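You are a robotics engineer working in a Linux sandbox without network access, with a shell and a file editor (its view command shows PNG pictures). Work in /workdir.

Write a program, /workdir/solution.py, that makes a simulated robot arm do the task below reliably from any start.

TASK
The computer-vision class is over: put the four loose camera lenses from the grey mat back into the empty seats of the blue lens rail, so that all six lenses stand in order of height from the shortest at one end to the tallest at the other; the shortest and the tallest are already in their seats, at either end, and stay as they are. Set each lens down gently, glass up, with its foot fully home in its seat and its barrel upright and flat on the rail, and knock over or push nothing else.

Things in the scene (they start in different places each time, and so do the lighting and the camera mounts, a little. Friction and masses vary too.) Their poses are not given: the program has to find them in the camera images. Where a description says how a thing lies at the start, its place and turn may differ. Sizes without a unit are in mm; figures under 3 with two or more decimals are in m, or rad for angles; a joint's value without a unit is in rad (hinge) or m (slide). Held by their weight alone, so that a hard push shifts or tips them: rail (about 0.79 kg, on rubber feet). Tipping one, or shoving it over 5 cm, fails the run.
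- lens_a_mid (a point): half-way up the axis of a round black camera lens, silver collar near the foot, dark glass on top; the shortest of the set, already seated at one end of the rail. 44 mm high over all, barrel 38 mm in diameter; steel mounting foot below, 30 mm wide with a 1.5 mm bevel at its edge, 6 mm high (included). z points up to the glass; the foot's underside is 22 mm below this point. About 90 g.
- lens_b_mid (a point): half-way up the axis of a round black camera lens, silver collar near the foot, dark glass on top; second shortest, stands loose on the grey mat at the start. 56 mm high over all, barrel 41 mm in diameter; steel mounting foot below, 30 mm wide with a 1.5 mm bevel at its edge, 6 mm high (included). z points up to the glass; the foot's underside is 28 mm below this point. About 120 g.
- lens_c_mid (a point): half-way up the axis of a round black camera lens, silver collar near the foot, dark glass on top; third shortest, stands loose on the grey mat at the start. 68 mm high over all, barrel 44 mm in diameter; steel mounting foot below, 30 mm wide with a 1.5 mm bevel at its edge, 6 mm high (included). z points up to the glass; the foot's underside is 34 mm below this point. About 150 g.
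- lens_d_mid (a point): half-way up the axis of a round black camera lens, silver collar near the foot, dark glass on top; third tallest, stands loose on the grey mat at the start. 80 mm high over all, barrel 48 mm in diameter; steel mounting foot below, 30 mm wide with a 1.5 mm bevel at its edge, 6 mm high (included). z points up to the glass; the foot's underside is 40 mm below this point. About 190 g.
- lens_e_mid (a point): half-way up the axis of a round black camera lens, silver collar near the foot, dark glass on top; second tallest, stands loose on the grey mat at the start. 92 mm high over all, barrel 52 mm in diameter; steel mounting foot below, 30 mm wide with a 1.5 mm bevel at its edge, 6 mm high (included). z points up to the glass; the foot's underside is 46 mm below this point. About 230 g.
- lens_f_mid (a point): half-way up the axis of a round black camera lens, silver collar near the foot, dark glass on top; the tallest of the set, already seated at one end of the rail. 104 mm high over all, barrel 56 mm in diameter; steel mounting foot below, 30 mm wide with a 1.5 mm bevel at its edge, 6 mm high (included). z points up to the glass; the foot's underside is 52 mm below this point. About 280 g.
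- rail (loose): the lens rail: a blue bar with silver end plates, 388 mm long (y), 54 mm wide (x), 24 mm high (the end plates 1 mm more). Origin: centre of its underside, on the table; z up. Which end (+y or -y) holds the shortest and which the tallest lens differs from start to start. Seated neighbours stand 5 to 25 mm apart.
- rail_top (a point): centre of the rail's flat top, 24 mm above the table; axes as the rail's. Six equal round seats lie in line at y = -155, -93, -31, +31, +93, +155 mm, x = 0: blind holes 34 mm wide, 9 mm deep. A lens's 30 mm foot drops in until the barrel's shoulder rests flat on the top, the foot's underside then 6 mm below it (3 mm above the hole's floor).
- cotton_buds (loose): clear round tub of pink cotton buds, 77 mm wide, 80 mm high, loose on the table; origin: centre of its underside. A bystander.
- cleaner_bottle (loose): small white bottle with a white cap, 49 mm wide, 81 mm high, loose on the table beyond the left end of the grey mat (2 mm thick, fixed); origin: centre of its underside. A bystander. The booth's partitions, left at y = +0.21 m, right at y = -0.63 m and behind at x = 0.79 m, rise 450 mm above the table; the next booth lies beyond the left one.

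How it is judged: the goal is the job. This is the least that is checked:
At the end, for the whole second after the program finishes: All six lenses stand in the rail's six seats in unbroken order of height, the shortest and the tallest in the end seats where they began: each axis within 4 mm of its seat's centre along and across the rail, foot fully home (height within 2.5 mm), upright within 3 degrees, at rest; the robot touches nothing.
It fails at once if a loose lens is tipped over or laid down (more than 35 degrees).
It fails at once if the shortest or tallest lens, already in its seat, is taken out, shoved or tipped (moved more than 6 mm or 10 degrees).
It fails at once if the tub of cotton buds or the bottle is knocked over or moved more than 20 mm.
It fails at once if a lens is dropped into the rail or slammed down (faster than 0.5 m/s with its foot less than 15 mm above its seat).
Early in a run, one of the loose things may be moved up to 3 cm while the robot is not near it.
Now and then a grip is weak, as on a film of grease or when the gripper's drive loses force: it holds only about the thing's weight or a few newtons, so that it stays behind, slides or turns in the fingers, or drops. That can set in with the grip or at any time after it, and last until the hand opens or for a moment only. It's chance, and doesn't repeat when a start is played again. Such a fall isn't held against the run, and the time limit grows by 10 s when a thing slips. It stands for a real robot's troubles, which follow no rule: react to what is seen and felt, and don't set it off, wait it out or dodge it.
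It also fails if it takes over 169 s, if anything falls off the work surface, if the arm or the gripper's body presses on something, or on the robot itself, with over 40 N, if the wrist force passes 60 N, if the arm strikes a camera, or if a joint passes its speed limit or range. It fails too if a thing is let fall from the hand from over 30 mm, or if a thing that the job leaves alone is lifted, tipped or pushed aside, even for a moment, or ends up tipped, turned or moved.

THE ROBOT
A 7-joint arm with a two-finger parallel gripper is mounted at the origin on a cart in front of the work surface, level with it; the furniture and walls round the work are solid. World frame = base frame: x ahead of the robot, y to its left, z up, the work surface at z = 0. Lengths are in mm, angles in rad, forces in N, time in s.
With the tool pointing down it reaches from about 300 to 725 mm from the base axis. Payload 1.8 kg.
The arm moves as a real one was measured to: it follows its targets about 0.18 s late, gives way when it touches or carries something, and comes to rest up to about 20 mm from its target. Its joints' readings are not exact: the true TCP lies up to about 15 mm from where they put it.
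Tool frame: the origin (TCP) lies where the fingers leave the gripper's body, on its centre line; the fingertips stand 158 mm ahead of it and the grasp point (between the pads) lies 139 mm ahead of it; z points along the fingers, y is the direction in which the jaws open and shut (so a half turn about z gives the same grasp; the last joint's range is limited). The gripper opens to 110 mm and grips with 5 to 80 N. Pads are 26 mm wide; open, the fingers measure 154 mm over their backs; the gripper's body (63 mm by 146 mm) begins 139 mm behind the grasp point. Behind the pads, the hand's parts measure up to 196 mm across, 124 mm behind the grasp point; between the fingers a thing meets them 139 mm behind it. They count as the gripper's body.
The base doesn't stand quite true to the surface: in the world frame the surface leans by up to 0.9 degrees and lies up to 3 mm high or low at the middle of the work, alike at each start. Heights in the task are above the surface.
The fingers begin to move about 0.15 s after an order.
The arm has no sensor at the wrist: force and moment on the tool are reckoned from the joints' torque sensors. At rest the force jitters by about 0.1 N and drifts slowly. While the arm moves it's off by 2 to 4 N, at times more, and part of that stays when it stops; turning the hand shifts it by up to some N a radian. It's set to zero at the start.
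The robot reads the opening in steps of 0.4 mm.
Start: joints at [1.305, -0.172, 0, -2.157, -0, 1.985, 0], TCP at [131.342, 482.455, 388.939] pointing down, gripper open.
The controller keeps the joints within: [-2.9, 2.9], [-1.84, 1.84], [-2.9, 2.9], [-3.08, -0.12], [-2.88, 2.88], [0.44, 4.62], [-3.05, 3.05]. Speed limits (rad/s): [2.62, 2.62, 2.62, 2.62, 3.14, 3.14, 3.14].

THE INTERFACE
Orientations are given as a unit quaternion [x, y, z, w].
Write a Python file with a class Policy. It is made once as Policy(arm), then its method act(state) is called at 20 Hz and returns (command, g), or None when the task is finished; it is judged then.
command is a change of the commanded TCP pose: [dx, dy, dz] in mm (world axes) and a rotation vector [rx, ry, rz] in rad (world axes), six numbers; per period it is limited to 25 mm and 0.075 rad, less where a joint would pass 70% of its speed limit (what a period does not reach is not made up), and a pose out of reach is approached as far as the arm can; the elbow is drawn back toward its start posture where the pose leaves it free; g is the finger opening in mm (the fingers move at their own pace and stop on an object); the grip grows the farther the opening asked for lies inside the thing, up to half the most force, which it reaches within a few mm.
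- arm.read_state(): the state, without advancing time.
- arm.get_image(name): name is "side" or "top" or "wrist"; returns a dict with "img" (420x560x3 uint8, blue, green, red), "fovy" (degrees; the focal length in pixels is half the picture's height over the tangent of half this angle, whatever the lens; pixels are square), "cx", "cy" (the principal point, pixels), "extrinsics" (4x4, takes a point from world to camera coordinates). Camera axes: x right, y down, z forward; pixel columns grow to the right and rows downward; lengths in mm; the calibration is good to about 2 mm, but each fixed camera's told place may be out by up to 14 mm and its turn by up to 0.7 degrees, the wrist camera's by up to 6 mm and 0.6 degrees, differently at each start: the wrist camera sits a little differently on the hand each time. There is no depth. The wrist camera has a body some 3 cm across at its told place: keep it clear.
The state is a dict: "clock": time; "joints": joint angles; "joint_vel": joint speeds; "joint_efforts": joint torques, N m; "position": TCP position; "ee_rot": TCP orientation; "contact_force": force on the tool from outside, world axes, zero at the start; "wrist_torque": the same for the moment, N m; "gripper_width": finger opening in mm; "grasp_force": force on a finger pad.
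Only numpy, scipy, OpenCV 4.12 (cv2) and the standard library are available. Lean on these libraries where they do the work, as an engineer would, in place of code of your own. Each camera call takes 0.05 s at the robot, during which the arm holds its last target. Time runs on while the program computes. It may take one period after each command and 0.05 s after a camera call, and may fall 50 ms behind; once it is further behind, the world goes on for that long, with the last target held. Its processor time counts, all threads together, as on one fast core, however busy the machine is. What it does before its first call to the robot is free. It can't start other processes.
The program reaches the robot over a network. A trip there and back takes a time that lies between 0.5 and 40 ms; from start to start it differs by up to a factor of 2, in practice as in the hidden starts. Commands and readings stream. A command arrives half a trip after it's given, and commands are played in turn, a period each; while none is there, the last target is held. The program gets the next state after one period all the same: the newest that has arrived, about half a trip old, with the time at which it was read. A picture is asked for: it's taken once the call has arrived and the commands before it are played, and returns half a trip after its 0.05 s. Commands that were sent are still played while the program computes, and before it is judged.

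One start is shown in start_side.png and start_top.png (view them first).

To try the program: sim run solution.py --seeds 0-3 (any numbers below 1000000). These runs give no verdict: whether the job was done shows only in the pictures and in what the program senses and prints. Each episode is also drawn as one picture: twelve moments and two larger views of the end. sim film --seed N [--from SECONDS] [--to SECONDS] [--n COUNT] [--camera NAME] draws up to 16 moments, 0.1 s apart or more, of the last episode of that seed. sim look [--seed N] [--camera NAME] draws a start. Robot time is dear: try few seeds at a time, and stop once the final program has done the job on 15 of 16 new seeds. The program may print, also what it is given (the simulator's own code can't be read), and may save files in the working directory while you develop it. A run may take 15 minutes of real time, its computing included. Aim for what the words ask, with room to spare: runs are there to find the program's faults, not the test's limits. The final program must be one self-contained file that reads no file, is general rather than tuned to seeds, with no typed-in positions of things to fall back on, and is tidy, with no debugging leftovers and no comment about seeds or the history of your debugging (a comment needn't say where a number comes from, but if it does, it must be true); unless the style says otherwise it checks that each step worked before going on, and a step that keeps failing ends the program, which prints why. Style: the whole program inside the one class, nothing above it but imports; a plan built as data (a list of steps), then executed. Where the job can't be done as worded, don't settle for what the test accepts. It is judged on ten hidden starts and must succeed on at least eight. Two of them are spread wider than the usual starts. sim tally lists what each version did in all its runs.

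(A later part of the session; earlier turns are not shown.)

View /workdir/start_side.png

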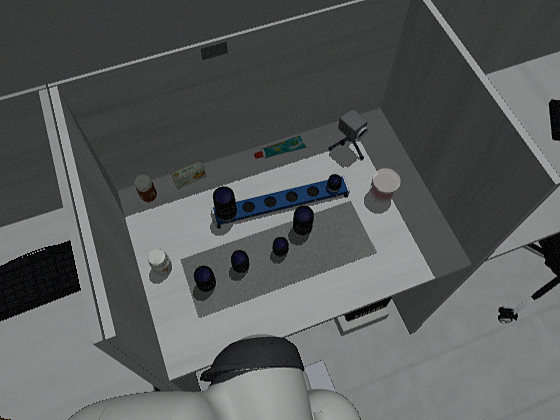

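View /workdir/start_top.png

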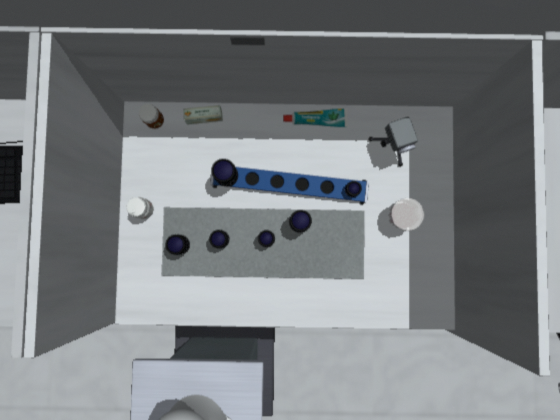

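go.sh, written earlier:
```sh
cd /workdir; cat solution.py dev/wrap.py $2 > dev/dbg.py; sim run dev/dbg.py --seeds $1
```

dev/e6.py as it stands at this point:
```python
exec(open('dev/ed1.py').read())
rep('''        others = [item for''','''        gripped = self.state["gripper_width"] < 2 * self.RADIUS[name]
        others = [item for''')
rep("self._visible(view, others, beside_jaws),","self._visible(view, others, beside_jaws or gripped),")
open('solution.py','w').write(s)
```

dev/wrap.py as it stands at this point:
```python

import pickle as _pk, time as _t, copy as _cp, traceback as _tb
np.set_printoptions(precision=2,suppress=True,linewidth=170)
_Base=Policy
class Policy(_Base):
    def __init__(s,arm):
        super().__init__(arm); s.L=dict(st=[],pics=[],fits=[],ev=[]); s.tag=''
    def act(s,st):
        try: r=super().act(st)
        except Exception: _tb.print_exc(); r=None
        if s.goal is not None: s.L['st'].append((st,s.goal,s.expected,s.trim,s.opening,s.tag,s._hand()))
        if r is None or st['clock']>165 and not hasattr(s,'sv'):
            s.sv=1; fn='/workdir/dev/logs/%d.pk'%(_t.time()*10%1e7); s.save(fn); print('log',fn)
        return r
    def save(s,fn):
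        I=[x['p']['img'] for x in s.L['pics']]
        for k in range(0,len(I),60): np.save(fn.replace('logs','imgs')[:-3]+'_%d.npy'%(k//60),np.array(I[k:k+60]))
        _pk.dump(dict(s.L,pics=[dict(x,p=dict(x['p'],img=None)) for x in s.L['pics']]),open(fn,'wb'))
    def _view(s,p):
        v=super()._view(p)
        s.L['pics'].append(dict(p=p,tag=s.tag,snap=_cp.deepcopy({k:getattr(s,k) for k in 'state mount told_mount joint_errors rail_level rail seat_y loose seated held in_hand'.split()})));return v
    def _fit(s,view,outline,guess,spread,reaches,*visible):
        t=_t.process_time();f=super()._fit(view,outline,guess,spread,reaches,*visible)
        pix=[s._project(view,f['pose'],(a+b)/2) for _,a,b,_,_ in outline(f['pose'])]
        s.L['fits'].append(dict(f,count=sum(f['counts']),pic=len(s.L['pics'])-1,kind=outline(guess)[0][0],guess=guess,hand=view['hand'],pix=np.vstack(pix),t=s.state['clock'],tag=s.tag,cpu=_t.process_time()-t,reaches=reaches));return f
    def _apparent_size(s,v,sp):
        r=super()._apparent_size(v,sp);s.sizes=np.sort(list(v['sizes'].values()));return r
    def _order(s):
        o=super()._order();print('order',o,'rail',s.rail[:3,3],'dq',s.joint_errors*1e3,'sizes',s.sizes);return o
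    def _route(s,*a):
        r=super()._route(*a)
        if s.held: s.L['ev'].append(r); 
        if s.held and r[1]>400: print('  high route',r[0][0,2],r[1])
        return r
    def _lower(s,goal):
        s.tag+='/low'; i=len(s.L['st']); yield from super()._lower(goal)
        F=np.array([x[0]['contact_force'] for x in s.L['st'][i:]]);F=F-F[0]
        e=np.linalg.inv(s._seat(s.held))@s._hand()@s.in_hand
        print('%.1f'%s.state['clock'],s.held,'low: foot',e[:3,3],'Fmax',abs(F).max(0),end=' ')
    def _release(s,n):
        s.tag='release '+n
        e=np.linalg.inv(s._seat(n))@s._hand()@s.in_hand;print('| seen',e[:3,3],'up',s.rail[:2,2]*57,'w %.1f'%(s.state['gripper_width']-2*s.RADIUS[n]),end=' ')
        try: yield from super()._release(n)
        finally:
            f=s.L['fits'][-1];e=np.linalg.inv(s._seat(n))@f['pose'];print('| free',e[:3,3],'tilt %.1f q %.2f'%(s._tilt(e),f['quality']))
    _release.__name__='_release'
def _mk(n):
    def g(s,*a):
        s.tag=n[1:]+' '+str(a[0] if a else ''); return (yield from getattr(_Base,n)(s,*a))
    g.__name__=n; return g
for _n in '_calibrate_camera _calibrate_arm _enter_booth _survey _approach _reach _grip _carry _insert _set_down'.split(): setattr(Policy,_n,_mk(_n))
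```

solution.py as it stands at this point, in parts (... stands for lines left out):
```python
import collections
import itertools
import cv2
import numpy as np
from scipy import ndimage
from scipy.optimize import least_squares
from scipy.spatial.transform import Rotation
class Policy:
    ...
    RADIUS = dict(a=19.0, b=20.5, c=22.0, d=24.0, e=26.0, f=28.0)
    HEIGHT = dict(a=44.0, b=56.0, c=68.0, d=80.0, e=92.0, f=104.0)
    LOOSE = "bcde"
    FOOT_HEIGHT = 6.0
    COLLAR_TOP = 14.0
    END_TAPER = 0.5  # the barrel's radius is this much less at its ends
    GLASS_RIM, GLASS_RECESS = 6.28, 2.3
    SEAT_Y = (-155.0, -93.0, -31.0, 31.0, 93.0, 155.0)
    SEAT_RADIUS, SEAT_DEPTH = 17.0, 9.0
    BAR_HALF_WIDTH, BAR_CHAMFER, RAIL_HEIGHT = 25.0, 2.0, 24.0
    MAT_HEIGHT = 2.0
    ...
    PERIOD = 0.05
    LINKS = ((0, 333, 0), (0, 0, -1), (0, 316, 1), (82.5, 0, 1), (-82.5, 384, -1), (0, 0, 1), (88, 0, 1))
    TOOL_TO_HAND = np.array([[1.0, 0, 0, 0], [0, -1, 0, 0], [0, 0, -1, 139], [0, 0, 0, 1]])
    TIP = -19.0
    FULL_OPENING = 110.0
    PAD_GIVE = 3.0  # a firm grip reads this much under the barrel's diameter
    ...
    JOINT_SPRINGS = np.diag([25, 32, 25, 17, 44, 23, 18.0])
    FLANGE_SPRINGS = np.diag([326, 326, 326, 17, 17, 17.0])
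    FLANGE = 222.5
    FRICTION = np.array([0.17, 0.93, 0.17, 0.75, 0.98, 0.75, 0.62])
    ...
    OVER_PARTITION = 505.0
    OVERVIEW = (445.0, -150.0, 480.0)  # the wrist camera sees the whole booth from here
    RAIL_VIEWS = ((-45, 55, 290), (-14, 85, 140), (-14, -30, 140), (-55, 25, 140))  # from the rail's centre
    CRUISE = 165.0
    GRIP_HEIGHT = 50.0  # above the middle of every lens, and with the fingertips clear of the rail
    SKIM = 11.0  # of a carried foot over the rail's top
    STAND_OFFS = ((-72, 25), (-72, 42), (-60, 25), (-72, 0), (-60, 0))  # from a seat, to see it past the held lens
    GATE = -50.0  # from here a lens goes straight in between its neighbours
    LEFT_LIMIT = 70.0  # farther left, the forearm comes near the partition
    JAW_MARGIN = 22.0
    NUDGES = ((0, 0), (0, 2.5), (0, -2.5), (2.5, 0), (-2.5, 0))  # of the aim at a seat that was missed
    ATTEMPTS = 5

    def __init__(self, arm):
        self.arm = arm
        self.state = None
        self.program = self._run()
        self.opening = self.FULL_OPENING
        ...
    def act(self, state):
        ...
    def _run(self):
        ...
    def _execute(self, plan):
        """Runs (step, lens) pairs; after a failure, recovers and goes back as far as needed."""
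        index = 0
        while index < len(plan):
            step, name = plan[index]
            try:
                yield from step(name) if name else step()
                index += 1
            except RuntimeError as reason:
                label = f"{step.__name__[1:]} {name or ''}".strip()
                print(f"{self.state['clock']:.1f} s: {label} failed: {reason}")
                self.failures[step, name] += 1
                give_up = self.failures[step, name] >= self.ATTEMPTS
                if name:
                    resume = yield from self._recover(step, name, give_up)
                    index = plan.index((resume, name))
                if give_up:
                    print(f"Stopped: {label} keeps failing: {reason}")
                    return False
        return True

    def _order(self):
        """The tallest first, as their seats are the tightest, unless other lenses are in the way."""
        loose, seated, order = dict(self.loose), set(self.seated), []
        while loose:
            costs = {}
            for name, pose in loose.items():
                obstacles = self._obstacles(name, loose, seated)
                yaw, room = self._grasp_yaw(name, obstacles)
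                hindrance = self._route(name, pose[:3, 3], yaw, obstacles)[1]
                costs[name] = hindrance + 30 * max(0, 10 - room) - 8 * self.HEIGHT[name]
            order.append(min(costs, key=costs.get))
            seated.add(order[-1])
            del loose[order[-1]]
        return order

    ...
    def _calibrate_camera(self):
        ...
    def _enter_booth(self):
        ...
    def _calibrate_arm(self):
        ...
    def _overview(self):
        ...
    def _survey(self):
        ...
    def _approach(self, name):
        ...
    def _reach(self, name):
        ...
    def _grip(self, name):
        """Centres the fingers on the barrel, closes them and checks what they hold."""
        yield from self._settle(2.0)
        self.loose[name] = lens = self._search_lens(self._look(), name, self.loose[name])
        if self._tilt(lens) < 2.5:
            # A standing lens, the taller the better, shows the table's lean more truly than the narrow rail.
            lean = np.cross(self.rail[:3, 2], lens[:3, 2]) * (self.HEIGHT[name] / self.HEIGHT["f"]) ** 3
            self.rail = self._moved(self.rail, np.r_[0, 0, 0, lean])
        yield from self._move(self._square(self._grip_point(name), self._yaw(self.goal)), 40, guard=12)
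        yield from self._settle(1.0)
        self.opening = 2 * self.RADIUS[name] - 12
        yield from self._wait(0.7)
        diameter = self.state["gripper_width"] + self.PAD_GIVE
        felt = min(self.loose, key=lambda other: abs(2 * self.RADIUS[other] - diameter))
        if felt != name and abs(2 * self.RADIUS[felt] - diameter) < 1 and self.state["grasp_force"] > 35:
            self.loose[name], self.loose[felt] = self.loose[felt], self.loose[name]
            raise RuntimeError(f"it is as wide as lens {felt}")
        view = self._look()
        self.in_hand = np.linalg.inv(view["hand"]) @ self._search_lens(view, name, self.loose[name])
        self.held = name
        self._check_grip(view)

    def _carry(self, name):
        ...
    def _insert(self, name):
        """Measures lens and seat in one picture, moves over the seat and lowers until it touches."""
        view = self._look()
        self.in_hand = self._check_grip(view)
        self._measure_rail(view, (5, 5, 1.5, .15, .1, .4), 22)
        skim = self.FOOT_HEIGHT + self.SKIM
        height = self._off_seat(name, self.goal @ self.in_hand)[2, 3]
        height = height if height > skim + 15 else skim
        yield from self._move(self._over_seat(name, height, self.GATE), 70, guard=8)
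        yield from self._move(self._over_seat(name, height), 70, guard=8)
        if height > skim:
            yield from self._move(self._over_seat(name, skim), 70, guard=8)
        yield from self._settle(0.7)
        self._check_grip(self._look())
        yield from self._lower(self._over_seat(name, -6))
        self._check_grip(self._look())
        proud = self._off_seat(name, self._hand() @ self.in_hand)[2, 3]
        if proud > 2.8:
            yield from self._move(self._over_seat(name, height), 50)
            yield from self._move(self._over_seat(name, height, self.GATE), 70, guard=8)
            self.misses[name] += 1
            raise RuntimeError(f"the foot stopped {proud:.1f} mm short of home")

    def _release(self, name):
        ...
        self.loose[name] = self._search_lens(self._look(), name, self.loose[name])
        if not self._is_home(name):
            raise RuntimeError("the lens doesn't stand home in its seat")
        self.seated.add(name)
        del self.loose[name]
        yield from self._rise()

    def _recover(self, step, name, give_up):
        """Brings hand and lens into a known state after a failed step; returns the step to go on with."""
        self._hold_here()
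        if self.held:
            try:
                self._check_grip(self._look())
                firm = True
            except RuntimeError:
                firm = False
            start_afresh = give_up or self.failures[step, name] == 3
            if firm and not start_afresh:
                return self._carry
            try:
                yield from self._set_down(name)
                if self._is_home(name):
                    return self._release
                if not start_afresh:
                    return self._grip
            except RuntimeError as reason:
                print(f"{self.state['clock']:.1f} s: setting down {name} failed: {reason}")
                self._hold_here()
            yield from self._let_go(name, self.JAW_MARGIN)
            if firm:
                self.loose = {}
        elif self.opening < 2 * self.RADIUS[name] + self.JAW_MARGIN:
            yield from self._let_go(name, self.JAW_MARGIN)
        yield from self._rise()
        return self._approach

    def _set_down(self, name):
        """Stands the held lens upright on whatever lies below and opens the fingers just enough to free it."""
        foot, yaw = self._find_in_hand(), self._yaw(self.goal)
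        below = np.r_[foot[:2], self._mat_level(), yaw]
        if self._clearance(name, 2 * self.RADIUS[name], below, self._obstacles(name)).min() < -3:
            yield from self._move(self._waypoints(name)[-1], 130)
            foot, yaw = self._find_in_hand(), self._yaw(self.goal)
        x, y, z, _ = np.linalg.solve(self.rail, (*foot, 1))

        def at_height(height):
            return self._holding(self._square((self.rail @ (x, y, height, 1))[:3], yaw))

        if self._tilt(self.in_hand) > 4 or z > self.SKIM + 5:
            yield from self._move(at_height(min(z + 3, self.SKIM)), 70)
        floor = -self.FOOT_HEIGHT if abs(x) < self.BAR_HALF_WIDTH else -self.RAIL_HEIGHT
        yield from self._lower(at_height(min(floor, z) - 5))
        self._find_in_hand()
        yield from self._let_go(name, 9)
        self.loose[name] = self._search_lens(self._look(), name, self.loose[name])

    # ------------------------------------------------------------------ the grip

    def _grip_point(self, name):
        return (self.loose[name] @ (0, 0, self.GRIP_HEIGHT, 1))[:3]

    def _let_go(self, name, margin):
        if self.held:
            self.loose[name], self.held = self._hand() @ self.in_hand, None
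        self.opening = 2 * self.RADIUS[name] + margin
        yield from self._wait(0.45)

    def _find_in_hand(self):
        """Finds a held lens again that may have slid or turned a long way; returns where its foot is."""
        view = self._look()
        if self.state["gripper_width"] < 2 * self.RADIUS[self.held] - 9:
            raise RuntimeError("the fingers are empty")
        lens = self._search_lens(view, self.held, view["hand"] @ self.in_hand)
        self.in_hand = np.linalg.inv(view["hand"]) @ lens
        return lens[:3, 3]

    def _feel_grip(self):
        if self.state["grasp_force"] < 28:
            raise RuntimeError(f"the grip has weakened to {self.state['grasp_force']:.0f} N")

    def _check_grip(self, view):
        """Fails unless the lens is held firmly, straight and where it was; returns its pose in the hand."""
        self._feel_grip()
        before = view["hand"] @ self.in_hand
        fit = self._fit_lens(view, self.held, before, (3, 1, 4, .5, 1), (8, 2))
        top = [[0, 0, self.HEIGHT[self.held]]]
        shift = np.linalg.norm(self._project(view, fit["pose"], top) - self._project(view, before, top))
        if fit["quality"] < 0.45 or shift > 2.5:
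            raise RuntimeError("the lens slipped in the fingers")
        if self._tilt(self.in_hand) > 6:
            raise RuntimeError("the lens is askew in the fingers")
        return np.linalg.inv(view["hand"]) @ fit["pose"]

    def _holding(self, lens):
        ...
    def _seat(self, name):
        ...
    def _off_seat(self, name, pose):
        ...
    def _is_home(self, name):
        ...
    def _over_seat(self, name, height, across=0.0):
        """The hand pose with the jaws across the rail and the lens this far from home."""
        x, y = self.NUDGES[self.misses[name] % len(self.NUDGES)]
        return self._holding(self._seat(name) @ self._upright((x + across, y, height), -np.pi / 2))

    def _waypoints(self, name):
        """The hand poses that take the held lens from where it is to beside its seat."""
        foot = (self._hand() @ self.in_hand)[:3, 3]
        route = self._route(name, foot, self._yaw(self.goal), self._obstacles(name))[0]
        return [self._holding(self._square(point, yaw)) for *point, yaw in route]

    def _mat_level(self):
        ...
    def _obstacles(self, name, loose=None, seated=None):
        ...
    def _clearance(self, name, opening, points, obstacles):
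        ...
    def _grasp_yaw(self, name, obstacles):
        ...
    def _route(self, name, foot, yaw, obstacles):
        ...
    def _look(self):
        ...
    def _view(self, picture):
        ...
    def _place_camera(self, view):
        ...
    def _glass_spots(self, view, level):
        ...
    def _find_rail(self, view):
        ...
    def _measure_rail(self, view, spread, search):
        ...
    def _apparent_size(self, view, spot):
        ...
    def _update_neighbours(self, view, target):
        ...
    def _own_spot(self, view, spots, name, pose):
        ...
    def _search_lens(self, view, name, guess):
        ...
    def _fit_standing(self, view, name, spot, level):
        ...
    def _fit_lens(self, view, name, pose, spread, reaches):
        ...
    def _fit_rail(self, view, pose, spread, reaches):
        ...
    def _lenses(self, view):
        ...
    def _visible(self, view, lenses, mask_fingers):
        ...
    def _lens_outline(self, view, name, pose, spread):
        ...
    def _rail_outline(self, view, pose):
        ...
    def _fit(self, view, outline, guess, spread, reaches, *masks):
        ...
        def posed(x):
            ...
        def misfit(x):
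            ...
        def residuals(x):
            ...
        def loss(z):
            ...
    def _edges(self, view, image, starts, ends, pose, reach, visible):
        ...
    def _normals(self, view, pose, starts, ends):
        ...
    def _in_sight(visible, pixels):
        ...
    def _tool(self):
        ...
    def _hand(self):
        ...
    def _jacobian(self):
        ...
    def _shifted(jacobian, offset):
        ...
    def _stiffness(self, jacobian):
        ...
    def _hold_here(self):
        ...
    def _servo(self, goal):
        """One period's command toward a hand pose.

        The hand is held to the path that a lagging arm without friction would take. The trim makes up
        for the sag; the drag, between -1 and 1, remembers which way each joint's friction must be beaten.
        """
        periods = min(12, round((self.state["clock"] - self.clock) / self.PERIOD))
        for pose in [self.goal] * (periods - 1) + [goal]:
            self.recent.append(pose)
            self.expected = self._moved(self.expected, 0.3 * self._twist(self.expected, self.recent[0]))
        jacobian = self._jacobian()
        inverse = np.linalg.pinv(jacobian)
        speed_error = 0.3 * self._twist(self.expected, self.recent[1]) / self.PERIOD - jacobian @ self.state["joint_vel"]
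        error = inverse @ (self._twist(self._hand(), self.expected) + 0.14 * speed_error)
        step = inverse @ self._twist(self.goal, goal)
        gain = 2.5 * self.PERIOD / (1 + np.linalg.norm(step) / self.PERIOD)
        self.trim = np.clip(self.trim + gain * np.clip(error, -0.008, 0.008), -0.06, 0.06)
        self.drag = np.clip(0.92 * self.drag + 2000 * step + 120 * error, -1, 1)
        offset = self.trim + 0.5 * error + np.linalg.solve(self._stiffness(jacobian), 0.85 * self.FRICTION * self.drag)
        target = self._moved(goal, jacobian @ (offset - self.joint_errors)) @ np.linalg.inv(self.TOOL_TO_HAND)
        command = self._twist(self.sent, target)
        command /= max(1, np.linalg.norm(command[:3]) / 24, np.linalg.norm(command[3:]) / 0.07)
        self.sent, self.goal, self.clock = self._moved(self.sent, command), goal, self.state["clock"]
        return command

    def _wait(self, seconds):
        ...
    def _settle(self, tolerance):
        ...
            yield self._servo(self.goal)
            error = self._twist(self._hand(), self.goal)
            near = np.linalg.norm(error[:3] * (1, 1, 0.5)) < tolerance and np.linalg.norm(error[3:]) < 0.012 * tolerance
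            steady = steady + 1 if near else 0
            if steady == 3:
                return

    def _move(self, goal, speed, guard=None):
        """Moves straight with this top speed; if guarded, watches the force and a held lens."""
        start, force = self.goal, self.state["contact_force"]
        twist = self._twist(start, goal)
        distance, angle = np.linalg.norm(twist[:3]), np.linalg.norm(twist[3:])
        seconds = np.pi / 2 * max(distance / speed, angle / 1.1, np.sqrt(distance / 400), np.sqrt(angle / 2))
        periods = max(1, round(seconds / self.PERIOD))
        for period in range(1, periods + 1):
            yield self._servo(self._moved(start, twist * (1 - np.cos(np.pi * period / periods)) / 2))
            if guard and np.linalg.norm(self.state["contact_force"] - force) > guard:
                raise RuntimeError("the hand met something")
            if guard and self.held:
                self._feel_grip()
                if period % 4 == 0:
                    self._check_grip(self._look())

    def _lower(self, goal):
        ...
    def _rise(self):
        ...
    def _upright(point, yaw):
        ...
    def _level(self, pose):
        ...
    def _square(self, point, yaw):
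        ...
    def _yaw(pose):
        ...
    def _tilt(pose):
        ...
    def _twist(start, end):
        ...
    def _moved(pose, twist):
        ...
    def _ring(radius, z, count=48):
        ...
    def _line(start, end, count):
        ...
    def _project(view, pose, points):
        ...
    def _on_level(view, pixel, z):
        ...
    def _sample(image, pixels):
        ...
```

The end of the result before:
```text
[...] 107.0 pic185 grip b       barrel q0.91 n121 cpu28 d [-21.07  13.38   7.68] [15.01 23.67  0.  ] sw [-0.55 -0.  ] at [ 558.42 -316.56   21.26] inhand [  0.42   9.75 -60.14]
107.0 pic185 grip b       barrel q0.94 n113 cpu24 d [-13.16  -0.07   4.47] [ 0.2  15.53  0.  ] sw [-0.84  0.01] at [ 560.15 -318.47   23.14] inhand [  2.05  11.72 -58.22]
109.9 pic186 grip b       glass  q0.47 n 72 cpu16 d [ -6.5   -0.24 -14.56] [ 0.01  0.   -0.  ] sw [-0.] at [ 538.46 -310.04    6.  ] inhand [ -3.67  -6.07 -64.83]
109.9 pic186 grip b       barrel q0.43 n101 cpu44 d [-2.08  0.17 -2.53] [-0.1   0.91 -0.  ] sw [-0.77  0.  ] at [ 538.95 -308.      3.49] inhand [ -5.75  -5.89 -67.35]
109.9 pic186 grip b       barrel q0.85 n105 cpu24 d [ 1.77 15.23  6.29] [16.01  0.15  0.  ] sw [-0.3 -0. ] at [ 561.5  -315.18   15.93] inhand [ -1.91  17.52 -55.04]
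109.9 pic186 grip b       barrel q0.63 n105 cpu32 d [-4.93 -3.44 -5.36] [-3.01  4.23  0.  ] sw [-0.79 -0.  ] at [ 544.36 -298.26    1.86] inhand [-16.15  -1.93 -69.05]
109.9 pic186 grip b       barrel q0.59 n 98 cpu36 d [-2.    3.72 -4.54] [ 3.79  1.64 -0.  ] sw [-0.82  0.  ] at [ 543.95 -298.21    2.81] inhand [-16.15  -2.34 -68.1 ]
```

```bash
cd /workdir && python3 - <<'E'
import pickle,numpy as np
from solution import Policy as P
np.set_printoptions(precision=2,suppress=True,linewidth=220,floatmode='fixed')
L=pickle.load(open('dev/logs/2239324.pk','rb'));p=P(None)
for st,g,e,tr,o,tag,h in L['st']:
    if 110.7<st['clock']<112.2 or (st['clock']>119 and int(st['clock']*20)%60==0):
        p.state=st;J=p._jacobian();J[:3]/=1000
        print('%.2f'%st['clock'],np.array(st['joints']),np.array(st['joint_vel']),'g',g[:3,3].round(),g[:2,2],'h',h[:3,3].round(),h[:2,2],'sv %.3f'%np.linalg.svd(J)[1][-1],(tr*1e3).round().astype(int))
E
```

```text
110.75 [-0.51  0.39 -0.01 -1.90  0.00  2.31  1.18] [-0.00 -0.00 -0.00 -0.00 -0.00 -0.00  0.00] g [ 545.00 -315.00   71.00] [ 0.01 -0.01] h [ 544.00 -315.00   71.00] [-0.01 -0.00] sv 0.176 [ -1  -9   4 -11  28  39 -16]
110.80 [-0.51  0.39 -0.01 -1.90  0.00  2.31  1.18] [ 0.00 -0.00  0.00 -0.00  0.00 -0.00 -0.00] g [ 546.00 -315.00   71.00] [ 0.04 -0.01] h [ 544.00 -315.00   71.00] [-0.01 -0.00] sv 0.176 [ -1  -8   4 -11  28  39 -16]
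110.85 [-0.51  0.39 -0.01 -1.90  0.00  2.31  1.18] [-0.00  0.00  0.00  0.01 -0.00 -0.03  0.00] g [ 547.00 -316.00   72.00] [ 0.07 -0.02] h [ 543.00 -315.00   71.00] [-0.01 -0.00] sv 0.176 [ -1  -8   4 -10  28  38 -16]
110.90 [-0.51  0.39 -0.01 -1.90  0.00  2.30  1.18] [ 0.01  0.05 -0.00  0.12 -0.01 -0.12  0.00] g [ 549.00 -316.00   72.00] [ 0.10 -0.03] h [ 543.00 -315.00   71.00] [-0.00 -0.00] sv 0.176 [  0  -8   4 -10  27  38 -15]
110.95 [-0.51  0.40 -0.01 -1.89 -0.00  2.29  1.18] [ 0.03  0.13  0.00  0.31 -0.03 -0.32  0.03] g [ 552.00 -317.00   73.00] [ 0.15 -0.04] h [ 544.00 -315.00   72.00] [ 0.00 -0.01] sv 0.175 [  0  -7   4 -10  27  38 -15]
111.00 [-0.51  0.41 -0.01 -1.87 -0.00  2.27  1.19] [ 0.06  0.26  0.00  0.58 -0.10 -0.69  0.11] g [ 554.00 -317.00   73.00] [ 0.19 -0.05] h [ 545.00 -314.00   73.00] [ 0.01 -0.01] sv 0.173 [  0  -7   4  -9  27  37 -15]
111.05 [-0.51  0.43 -0.01 -1.83 -0.01  2.22  1.19] [ 0.09  0.40 -0.00  0.88 -0.16 -1.08  0.18] g [ 557.00 -318.00   74.00] [ 0.24 -0.06] h [ 545.00 -313.00   75.00] [ 0.04 -0.02] sv 0.169 [  0  -7   3  -9  26  37 -14]
111.10 [-0.50  0.45 -0.01 -1.78 -0.02  2.16  1.20] [ 0.12  0.56 -0.00  1.16 -0.18 -1.35  0.22] g [ 559.00 -318.00   75.00] [ 0.29 -0.07] h [ 546.00 -311.00   77.00] [ 0.07 -0.03] sv 0.164 [  1  -6   3  -9  26  37 -14]
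111.15 [-0.49  0.48 -0.01 -1.72 -0.03  2.09  1.21] [ 0.14  0.70 -0.00  1.37 -0.17 -1.45  0.21] g [ 562.00 -319.00   75.00] [ 0.33 -0.08] h [ 547.00 -310.00   80.00] [ 0.11 -0.04] sv 0.157 [  1  -6   3  -9  26  38 -14]
111.20 [-0.49  0.52 -0.01 -1.65 -0.04  2.02  1.22] [ 0.14  0.81  0.00  1.45 -0.15 -1.46  0.18] g [ 564.00 -319.00   76.00] [ 0.37 -0.09] h [ 548.00 -308.00   82.00] [ 0.15 -0.05] sv 0.150 [  1  -6   3  -8  25  37 -14]
111.25 [-0.48  0.56 -0.01 -1.57 -0.04  1.95  1.23] [ 0.12  0.91 -0.00  1.45 -0.13 -1.42  0.15] g [ 566.00 -320.00   76.00] [ 0.41 -0.10] h [ 549.00 -307.00   81.00] [ 0.19 -0.06] sv 0.142 [  1  -6   2  -8  25  37 -13]
111.30 [-0.47  0.61 -0.01 -1.50 -0.05  1.88  1.24] [ 0.11  0.99 -0.02  1.43 -0.11 -1.37  0.11] g [ 568.00 -320.00   77.00] [ 0.43 -0.10] h [ 548.00 -304.00   78.00] [ 0.23 -0.08] sv 0.134 [  1  -5   2  -8  25  37 -13]
111.35 [-0.47  0.66 -0.01 -1.43 -0.05  1.81  1.24] [ 0.10  1.05 -0.03  1.39 -0.09 -1.29  0.07] g [ 569.00 -320.00   77.00] [ 0.46 -0.11] h [ 546.00 -302.00   73.00] [ 0.27 -0.09] sv 0.125 [  2  -5   1  -7  24  36 -13]
111.40 [-0.46  0.71 -0.02 -1.36 -0.06  1.75  1.25] [ 0.09  1.08 -0.04  1.36 -0.08 -1.20  0.04] g [ 570.00 -321.00   77.00] [ 0.47 -0.11] h [ 543.00 -300.00   65.00] [ 0.32 -0.10] sv 0.117 [  2  -4   1  -7  24  36 -12]
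111.45 [-0.46  0.77 -0.02 -1.30 -0.06  1.69  1.25] [ 0.07  1.09 -0.05  1.33 -0.06 -1.12  0.02] g [ 570.00 -321.00   77.00] [ 0.47 -0.11] h [ 539.00 -299.00   57.00] [ 0.36 -0.12] sv 0.109 [  3  -4   0  -6  23  35 -11]
111.50 [-0.46  0.82 -0.02 -1.22 -0.06  1.63  1.25] [ 0.07  0.96 -0.02  1.66 -0.02 -1.24  0.02] g [ 570.00 -321.00   77.00] [ 0.47 -0.11] h [ 538.00 -298.00   53.00] [ 0.39 -0.13] sv 0.100 [  4  -3  -1  -5  22  34 -10]
111.55 [-0.45  0.87 -0.02 -1.14 -0.06  1.57  1.25] [ 0.06  0.90 -0.04  1.51 -0.03 -1.08 -0.00] g [ 570.00 -321.00   76.00] [ 0.47 -0.11] h [ 540.00 -298.00   54.00] [ 0.41 -0.14] sv 0.090 [ 5 -2 -2 -4 21 33 -9]
111.60 [-0.45  0.91 -0.02 -1.07 -0.07  1.52  1.25] [ 0.05  0.85 -0.04  1.44 -0.03 -0.95  0.00] g [ 570.00 -321.00   76.00] [ 0.47 -0.11] h [ 542.00 -298.00   54.00] [ 0.43 -0.14] sv 0.081 [ 6 -1 -3 -3 20 32 -8]
111.65 [-0.45  0.95 -0.03 -1.00 -0.07  1.49  1.25] [ 0.04  0.67 -0.06  1.30 -0.10 -0.21  0.01] g [ 570.00 -321.00   75.00] [ 0.47 -0.11] h [ 548.00 -302.00   55.00] [ 0.43 -0.13] sv 0.072 [ 7  0 -4 -2 20 31 -8]
111.70 [-0.45  0.97 -0.03 -0.94 -0.07  1.48  1.25] [ 0.03  0.42 -0.06  0.99 -0.04 -0.32  0.00] g [ 570.00 -321.00   74.00] [ 0.47 -0.11] h [ 557.00 -309.00   57.00] [ 0.42 -0.12] sv 0.064 [ 8  1 -5 -1 19 30 -7]
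111.75 [-0.45  0.99 -0.03 -0.90 -0.07  1.47  1.25] [ 0.01  0.20 -0.04  0.54 -0.02  0.02 -0.00] g [ 570.00 -321.00   74.00] [ 0.47 -0.11] h [ 564.00 -314.00   60.00] [ 0.40 -0.11] sv 0.059 [ 9  2 -6  0 18 29 -7]
111.80 [-0.45  1.00 -0.03 -0.88 -0.07  1.47  1.25] [-0.00  0.08 -0.01  0.26 -0.00 -0.11 -0.00] g [ 570.00 -321.00   73.00] [ 0.47 -0.11] h [ 568.00 -316.00   63.00] [ 0.40 -0.10] sv 0.056 [10  3 -7  1 17 28 -7]
111.85 [-0.45  1.00 -0.03 -0.87 -0.07  1.47  1.25] [-0.00  0.03 -0.00  0.09  0.00 -0.09  0.00] g [ 570.00 -321.00   73.00] [ 0.47 -0.11] h [ 569.00 -317.00   64.00] [ 0.40 -0.10] sv 0.055 [11  4 -8  2 16 27 -7]
111.90 [-0.45  1.00 -0.03 -0.87 -0.07  1.46  1.25] [ 0.01  0.05  0.00  0.10 -0.00 -0.09  0.00] g [ 570.00 -321.00   72.00] [ 0.47 -0.11] h [ 568.00 -316.00   65.00] [ 0.40 -0.10] sv 0.055 [12  5 -9  3 15 26 -7]
111.95 [-0.45  1.01 -0.03 -0.86 -0.07  1.46  1.25] [ 0.02  0.09 -0.01  0.14 -0.02 -0.08  0.00] g [ 570.00 -321.00   71.00] [ 0.47 -0.11] h [ 569.00 -316.00   65.00] [ 0.40 -0.10] sv 0.054 [12  6 -9  4 14 25 -7]
112.00 [-0.44  1.01 -0.03 -0.85 -0.08  1.45  1.25] [ 0.02  0.10 -0.02  0.16 -0.02 -0.09 -0.00] g [ 570.00 -321.00   71.00] [ 0.47 -0.11] h [ 569.00 -316.00   64.00] [ 0.40 -0.10] sv 0.053 [ 13   7 -10   5  13  25  -7]
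112.05 [-0.44  1.01 -0.03 -0.85 -0.08  1.45  1.25] [ 0.02  0.09 -0.03  0.13 -0.01 -0.06 -0.00] g [ 570.00 -321.00   70.00] [ 0.47 -0.11] h [ 569.00 -316.00   64.00] [ 0.40 -0.10] sv 0.052 [ 14   8 -11   6  12  24  -7]
112.10 [-0.44  1.02 -0.04 -0.84 -0.08  1.45  1.25] [ 0.02  0.07 -0.03  0.08 -0.01 -0.02  0.00] g [ 570.00 -321.00   70.00] [ 0.47 -0.11] h [ 569.00 -317.00   63.00] [ 0.40 -0.10] sv 0.051 [ 14   9 -12   7  12  23  -8]
112.15 [-0.44  1.02 -0.04 -0.84 -0.08  1.45  1.25] [ 0.01  0.05 -0.02  0.03 -0.00  0.01 -0.00] g [ 570.00 -321.00   69.00] [ 0.47 -0.11] h [ 569.00 -317.00   63.00] [ 0.40 -0.10] sv 0.051 [ 15  10 -13   8  11  22  -8]
120.00 [-0.50  0.32 -0.02 -1.78 -0.00  2.12  1.05] [ 0.00 -0.03  0.00 -0.13 -0.00  0.30 -0.00] g [ 556.00 -315.00  168.00] [-0.01  0.00] h [ 557.00 -315.00  154.00] [-0.01 -0.00] sv 0.164 [ 60  60 -46  60 -36 -60   6]
123.02 [-0.50  0.46 -0.02 -1.92  0.00  2.40  1.05] [-0.00  0.00  0.00 -0.00  0.00  0.00  0.00] g [ 556.00 -315.00   48.00] [-0.01  0.00] h [ 550.00 -314.00   33.00] [-0.02  0.01] sv 0.178 [ 60  52 -44  60 -48 -60  44]
126.02 [-0.51  0.42 -0.01 -1.92 -0.00  2.38  1.06] [-0.01 -0.13  0.00 -0.00  0.00 -0.12  0.00] g [ 553.00 -315.00   75.00] [-0.01  0.00] h [ 554.00 -316.00   54.00] [-0.03  0.02] sv 0.178 [ 60  41 -41  60 -59 -60  51]
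129.00 [-0.49  0.30 -0.01 -2.09 -0.01  2.43  1.22] [ 0.00 -0.00  0.00  0.07  0.00 -0.08  0.00] g [ 523.00 -284.00   76.00] [-0.00  0.00] h [ 522.00 -284.00   62.00] [-0.03  0.02] sv 0.193 [ 56  42 -35  60 -48 -60  38]
132.04 [-0.48  0.33 -0.01 -2.11 -0.01  2.47  1.22] [-0.00  0.02 -0.00  0.00 -0.01  0.00  0.01] g [ 523.00 -284.00   47.00] [-0.01  0.01] h [ 517.00 -281.00   40.00] [-0.02  0.01] sv 0.195 [ 59  50 -36  60 -50 -60  45]
135.03 [-0.48  0.13 -0.01 -2.06 -0.02  2.25  1.22] [-0.00 -0.07  0.00  0.05  0.00 -0.12  0.00] g [ 517.00 -280.00  169.00] [-0.02  0.02] h [ 517.00 -280.00  156.00] [-0.05  0.03] sv 0.190 [ 57  50 -36  60 -49 -60  38]
138.03 [-0.35 -0.19  0.02 -1.58  0.01  1.35 -0.31] [ 0.01 -0.00 -0.00 -0.00  0.00 -0.00 -0.02] g [ 445.00 -150.00  480.00] [-0.00 -0.00] h [ 434.00 -142.00  475.00] [ 0.04 -0.03] sv 0.145 [ 60  29 -12  37 -60 -31  31]
141.01 [-0.46  0.01  0.01 -2.04 -0.01  2.10  0.82] [-0.04  0.32 -0.03 -0.02 -0.02  0.35  0.74] g [ 511.00 -271.00  186.00] [-0.00  0.00] h [ 507.00 -249.00  216.00] [-0.04  0.01] sv 0.189 [ 51  26  -6  30 -60 -14  25]
144.03 [-0.48  0.23 -0.01 -2.07 -0.01  2.32  1.08] [ 0.00  0.21  0.00 -0.11 -0.00  0.30  0.00] g [ 518.00 -281.00   78.00] [-0.00  0.00] h [ 514.00 -279.00   99.00] [-0.01  0.01] sv 0.192 [ 42  60 -19  60 -60 -60  43]
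147.04 [-0.48  0.33 -0.01 -2.10 -0.01  2.45  1.08] [-0.00 -0.00  0.00 -0.00 -0.00 -0.00  0.00] g [ 517.00 -281.00   49.00] [-0.00  0.00] h [ 514.00 -278.00   40.00] [-0.01  0.00] sv 0.194 [ 46  46 -27  60 -60 -60  58]
150.04 [-0.48  0.34 -0.01 -1.99 -0.01  2.35  1.13] [ 0.00  0.24 -0.00  0.33 -0.00 -0.07  0.09] g [ 555.00 -299.00   78.00] [ 0.01 -0.01] h [ 536.00 -290.00   69.00] [-0.01  0.00] sv 0.184 [ 53  51 -30  60 -60 -60  57]
153.03 [-0.51  0.49 -0.01 -1.78 -0.01  2.28  1.12] [ 0.00  0.02  0.00  0.03  0.00 -0.01 -0.00] g [ 583.00 -327.00   78.00] [ 0.01 -0.01] h [ 571.00 -323.00   61.00] [-0.00 -0.00] sv 0.164 [ 45  60 -25  60 -49 -60  33]
156.04 [-0.49  0.41 -0.00 -1.87 -0.00  2.30  1.13] [ 0.00 -0.01  0.00 -0.00 -0.00  0.00  0.00] g [ 556.00 -300.00   78.00] [ 0.01 -0.01] h [ 561.00 -302.00   74.00] [-0.01 -0.00] sv 0.173 [ 39  36 -22  60 -42 -60  21]
159.04 [-0.48  0.62 -0.00 -1.54 -0.00  2.18  1.14] [ 0.01  0.10  0.00  0.14 -0.00 -0.05  0.01] g [ 630.00 -329.00   79.00] [ 0.01 -0.01] h [ 624.00 -327.00   66.00] [-0.01 -0.00] sv 0.138 [ 39  56 -23  60 -43 -60  24]
162.01 [-0.48  0.65 -0.00 -1.51 -0.00  2.17  1.14] [-0.00 -0.00  0.00 -0.00 -0.00 -0.00 -0.00] g [ 630.00 -330.00   62.00] [ 0.01 -0.01] h [ 629.00 -328.00   58.00] [-0.00 -0.01] sv 0.135 [ 37  60 -24  60 -40 -60  24]
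```

```bash
cd /workdir && cp solution.py dev/v8.py && cat > /tmp/e.py <<'E'
exec(open('dev/ed1.py').read())
fn('_recover','''
    def _recover(self, step, name, give_up):
        """Brings hand and lens into a known state after a failed step; returns the step to go on with."""
        self._hold_here()
        yield from self._wait(0.25)
        if self.held:
            try:
                self._check_grip(self._look())
                firm = self._tilt(self.in_hand) <= self.ASKEW
            except RuntimeError:
                firm = False
            start_afresh = give_up or self.failures[step, name] == 3
            if firm and not start_afresh:
                return self._carry
            try:
                yield from self._set_down(name)
                if self._is_home(name):
                    return self._release
                if not start_afresh:
                    return self._grip
            except RuntimeError as reason:
                self._report(f"setting down {name}", reason)
            yield from self._let_go(name, self.JAW_MARGIN)
            if firm:
                self.loose = {}
        elif self.opening < 2 * self.RADIUS[name] + self.JAW_MARGIN:
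            yield from self._let_go(name, self.JAW_MARGIN)
        yield from self._rise()
        return self._approach
''')
fn('_set_down','''
    def _set_down(self, name):
        """Stands the held lens on whatever lies below and opens the fingers just enough to free it."""
        try:
            yield from self._find_footing(name)
        except RuntimeError as reason:
            self._report(f"finding a place for {name}", reason)
            self._hold_here()
        self._feel_lens()
        x, _, z = (np.linalg.inv(self.rail) @ self.goal)[:3, 3]
        floor = -self.FOOT_HEIGHT if abs(x) < self.BAR_HALF_WIDTH else -self.RAIL_HEIGHT
        depth = max(0, z - self.GRIP_HEIGHT - floor) + 4
        yield from self._lower(self._moved(self.goal, np.r_[-depth * self.rail[:3, 2], 0, 0, 0]))
        self._feel_lens()
        yield from self._let_go(name, 9)
        self.loose[name] = self._search_lens(self._look(), name, self.loose[name])

    def _find_footing(self, name):
        """Brings the held lens low and upright, clear of the other lenses and of the rail's edge."""
        lens = self._find_in_hand()
        below = np.r_[lens[:2, 3], self._mat_level(), self._yaw(self.goal)]
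        if self._clearance(name, 2 * self.RADIUS[name], below, self._obstacles(name)).min() < -3:
            yield from self._move(self._waypoints(name)[-1], 130, guard=12, watch=False)
            lens = self._find_in_hand()
        x, y, z = (np.linalg.inv(self.rail) @ lens)[:3, 3]
        beside = -self.BAR_HALF_WIDTH - self.RADIUS[name] - 8
        if beside < x < -self.BAR_HALF_WIDTH and z > -self.RAIL_HEIGHT + 8:
            x = beside
        elif abs(x) <= self.BAR_HALF_WIDTH and abs(y - self.seat_y[name]) < 6 and z > 4:
            x, y = 0, self.seat_y[name]
        foot = (self.rail @ (x, y, min(z, self.SKIM), 1))[:3]
        # A lens can only have swung about the pads' axis; the other way the fingers keep it up.
        pads = self.goal[:3, 1]
        swing = np.cross(lens[:3, 2], self.rail[:3, 2]) @ pads
        lens = self._moved(lens, np.r_[foot - lens[:3, 3], pads * swing * (abs(swing) > np.radians(4))])
        yield from self._move(lens @ np.linalg.inv(self.in_hand), 70, guard=8, watch=False)
        yield from self._settle(2.0)
''')
fn('_find_in_hand','''
    def _find_in_hand(self):
        """Finds a held lens again that may have slid or turned a long way; returns its pose."""
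        self._feel_lens()
        view = self._look()
        lens = self._search_lens(view, self.held, view["hand"] @ self.in_hand)
        self.in_hand = np.linalg.inv(view["hand"]) @ lens
        self._feel_lens()
        return lens

    def _feel_lens(self):
        top = (self.in_hand @ (0, 0, self.HEIGHT[self.held], 1))[2]
        if top < self.TIP or self.state["gripper_width"] < 2 * self.RADIUS[self.held] - 9:
            raise RuntimeError("the fingers are empty")
''')
rep('''        if self._tilt(self.in_hand) > 6:
            raise RuntimeError("the lens is askew in the fingers")
''','')
rep("held firmly, straight and where it was","held firmly and where it was")
rep('''        self.in_hand = self._check_grip(view)
''','''        self.in_hand = self._check_grip(view)
        if self._tilt(self.in_hand) > self.ASKEW:
            raise RuntimeError("the lens is askew in the fingers")
''')
rep('''    JAW_MARGIN = 22.0
''','''    JAW_MARGIN = 22.0
    ASKEW = 6.0  # degrees in the fingers; up to this the hand makes up for it
''')
rep('''        return [self._holding(self._square(point, yaw)) for *point, yaw in route]
''','''        return [self._square(point, yaw) @ self._upright(-self.in_hand[:3, 3], 0) for *point, yaw in route]
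''')
fn('_holding','')
rep('''        return self._holding(self._seat(name) @ self._upright((x + across, y, height), -np.pi / 2))
''','''        lens = self._seat(name) @ self._upright((x + across, y, height), self._yaw(self.in_hand) - np.pi / 2)
        return lens @ np.linalg.inv(self.in_hand)
''')
rep('''                print(f"{self.state['clock']:.1f} s: {label} failed: {reason}")
''','''                self._report(label, reason)
''')
rep('''    def _order(self):''','''    def _report(self, label, reason):
        print(f"{self.state['clock']:.1f} s: {label} failed: {reason}")

    def _order(self):''')
rep('''        if self._tilt(lens) < 2.5:
''','''        if self._tilt(lens) < 2.5 and all(failed != name for _, failed in self.failures):
''')
rep("# A standing lens, the taller","# An untouched lens, the taller")
rep('''self._yaw(self.goal)), 40, guard=12)''','''self._yaw(self.goal)), 40, guard=8)''')
rep('''    def _move(self, goal, speed, guard=None):
        """Moves straight with this top speed; if guarded, watches the force and a held lens."""''','''    def _move(self, goal, speed, guard=None, watch=True):
        """Moves straight with this top speed; if guarded, feels for contact and may watch a held lens."""''')
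rep("            if guard and self.held:","            if guard and watch and self.held:")
rep('''        distance, angle = np.linalg.norm(twist[:3]), np.linalg.norm(twist[3:])
''','''        distance = max(np.linalg.norm(twist[:3]), self.FLANGE * np.linalg.norm(goal[:3, 2] - start[:3, 2]))
        angle = np.linalg.norm(twist[3:])
''')
rep('''        command /= max(1, np.linalg.norm(command[:3]) / 24, np.linalg.norm(command[3:]) / 0.07)
''','''        # Stay within what the controller passes on whole, or `sent` would lose track of its target.
        turns = inverse @ self._twist(self.sent @ self.TOOL_TO_HAND, target @ self.TOOL_TO_HAND)
        command /= max(1, np.linalg.norm(command[:3]) / 24, np.linalg.norm(command[3:]) / 0.07, abs(turns).max() / 0.08)
''')
open('solution.py','w').write(s)
E
python3 /tmp/e.py && grep -n "_holding" solution.py dev/wrap.py; python3 -c "import solution"; sed -i "s/_insert _set_down'/_insert _set_down _find_footing'/" dev/wrap.py; bash dev/go.sh 19 dev/slip.py
```

```text
seed 19: ran (134.32 s, 1.9 s of it while the program computed)
  peaks (forces smoothed over 0.04 s; joint_speed as a share of its limit): {'wrist_N': 19.59, 'joint_speed': 0.37}
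  printed:
    order ['e', 'c', 'd', 'b'] rail [ 605.81 -226.91   22.93] dq [-0.   -1.78 -3.11 -0.71 16.63 -7.41 -8.33] sizes [-3.59 -2.8  -1.59 -0.21  1.08  3.1 ]
    
    27.7 SLIP ('e', True) case 2 [-28.77  -0.54  18.  ]
    28.1 s: insert e failed: the lens slipped in the fingers
    31.6 e low: foot [ -9.52  -0.15 -20.54] Fmax [1.81 1.87 5.7 ] 41.5 e low: foot [-0.    0.06 -0.73] Fmax [2.15 1.76 6.15] | seen [-0.    0.06 -0.73] up [-0.54  0.22] w -2.5 | free [ 0.06  0.87 -1.76] tilt 0.5 q 0.95
    
    54.5 SLIP ('c', 0) case 3 [-14.55   1.75  17.22]
    54.5 s: insert c failed: the grip has weakened to 14 N
    57.7 c low: foot [ -9.13   1.66 -13.39] Fmax [1.61 1.54 2.37] 59.7 s: grip c failed: the grip has weakened to 10 N
    61.6 c low: foot [-5.96  2.08 -2.16] Fmax [2.94 1.35 2.08] 70.4 c low: foot [ 0.22 -0.19 -0.72] Fmax [2.32 2.61 8.37] | seen [ 0.22 -0.19 -0.72] up [-0.68  0.12] w -2.8 | free [-0.81  1.55 -1.95] tilt 0.6 q 0.93
    
    79.4 SLIP ('d', True) case 0 [-156.16  191.75   18.47]
    79.7 s: carry d failed: the lens slipped in the fingers
    84.7 d low: foot [-147.35  174.72  -59.15] Fmax [2.29 1.92 2.32] 97.2 d low: foot [-0.04  0.44 -1.18] Fmax [2.12 1.77 5.67] | seen [-0.04  0.44 -1.18] up [-0.83  0.04] w -3.0 | free [-0.34  1.34 -2.14] tilt 0.2 q 0.88
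    
    108.3 SLIP ('b', 0) case 1 [-41.81  -0.99  18.32]
    108.3 s: insert b failed: the grip has weakened to 14 N
    111.2 b low: foot [-49.62  -2.17  -5.62] Fmax [3.73 2.49 7.18] 115.8 s: carry b failed: the lens slipped in the fingers
    116.1 s: finding a place for b failed: the fingers are empty
    116.1 s: setting down b failed: the fingers are empty
    131.2 b low: foot [ 0.08  0.28 -3.08] Fmax [1.63 2.61 6.03] | seen [ 0.08  0.28 -3.08] up [-0.91 -0.05] w -4.0 | free [ 0.15  2.21 -4.82] tilt 1.0 q 0.83
    Done: all six lenses stand in their seats.
    log /workdir/dev/logs/2245374.pk
seed 19 drawn, picture: /workdir/pics/film_16_19.png
1 run
```

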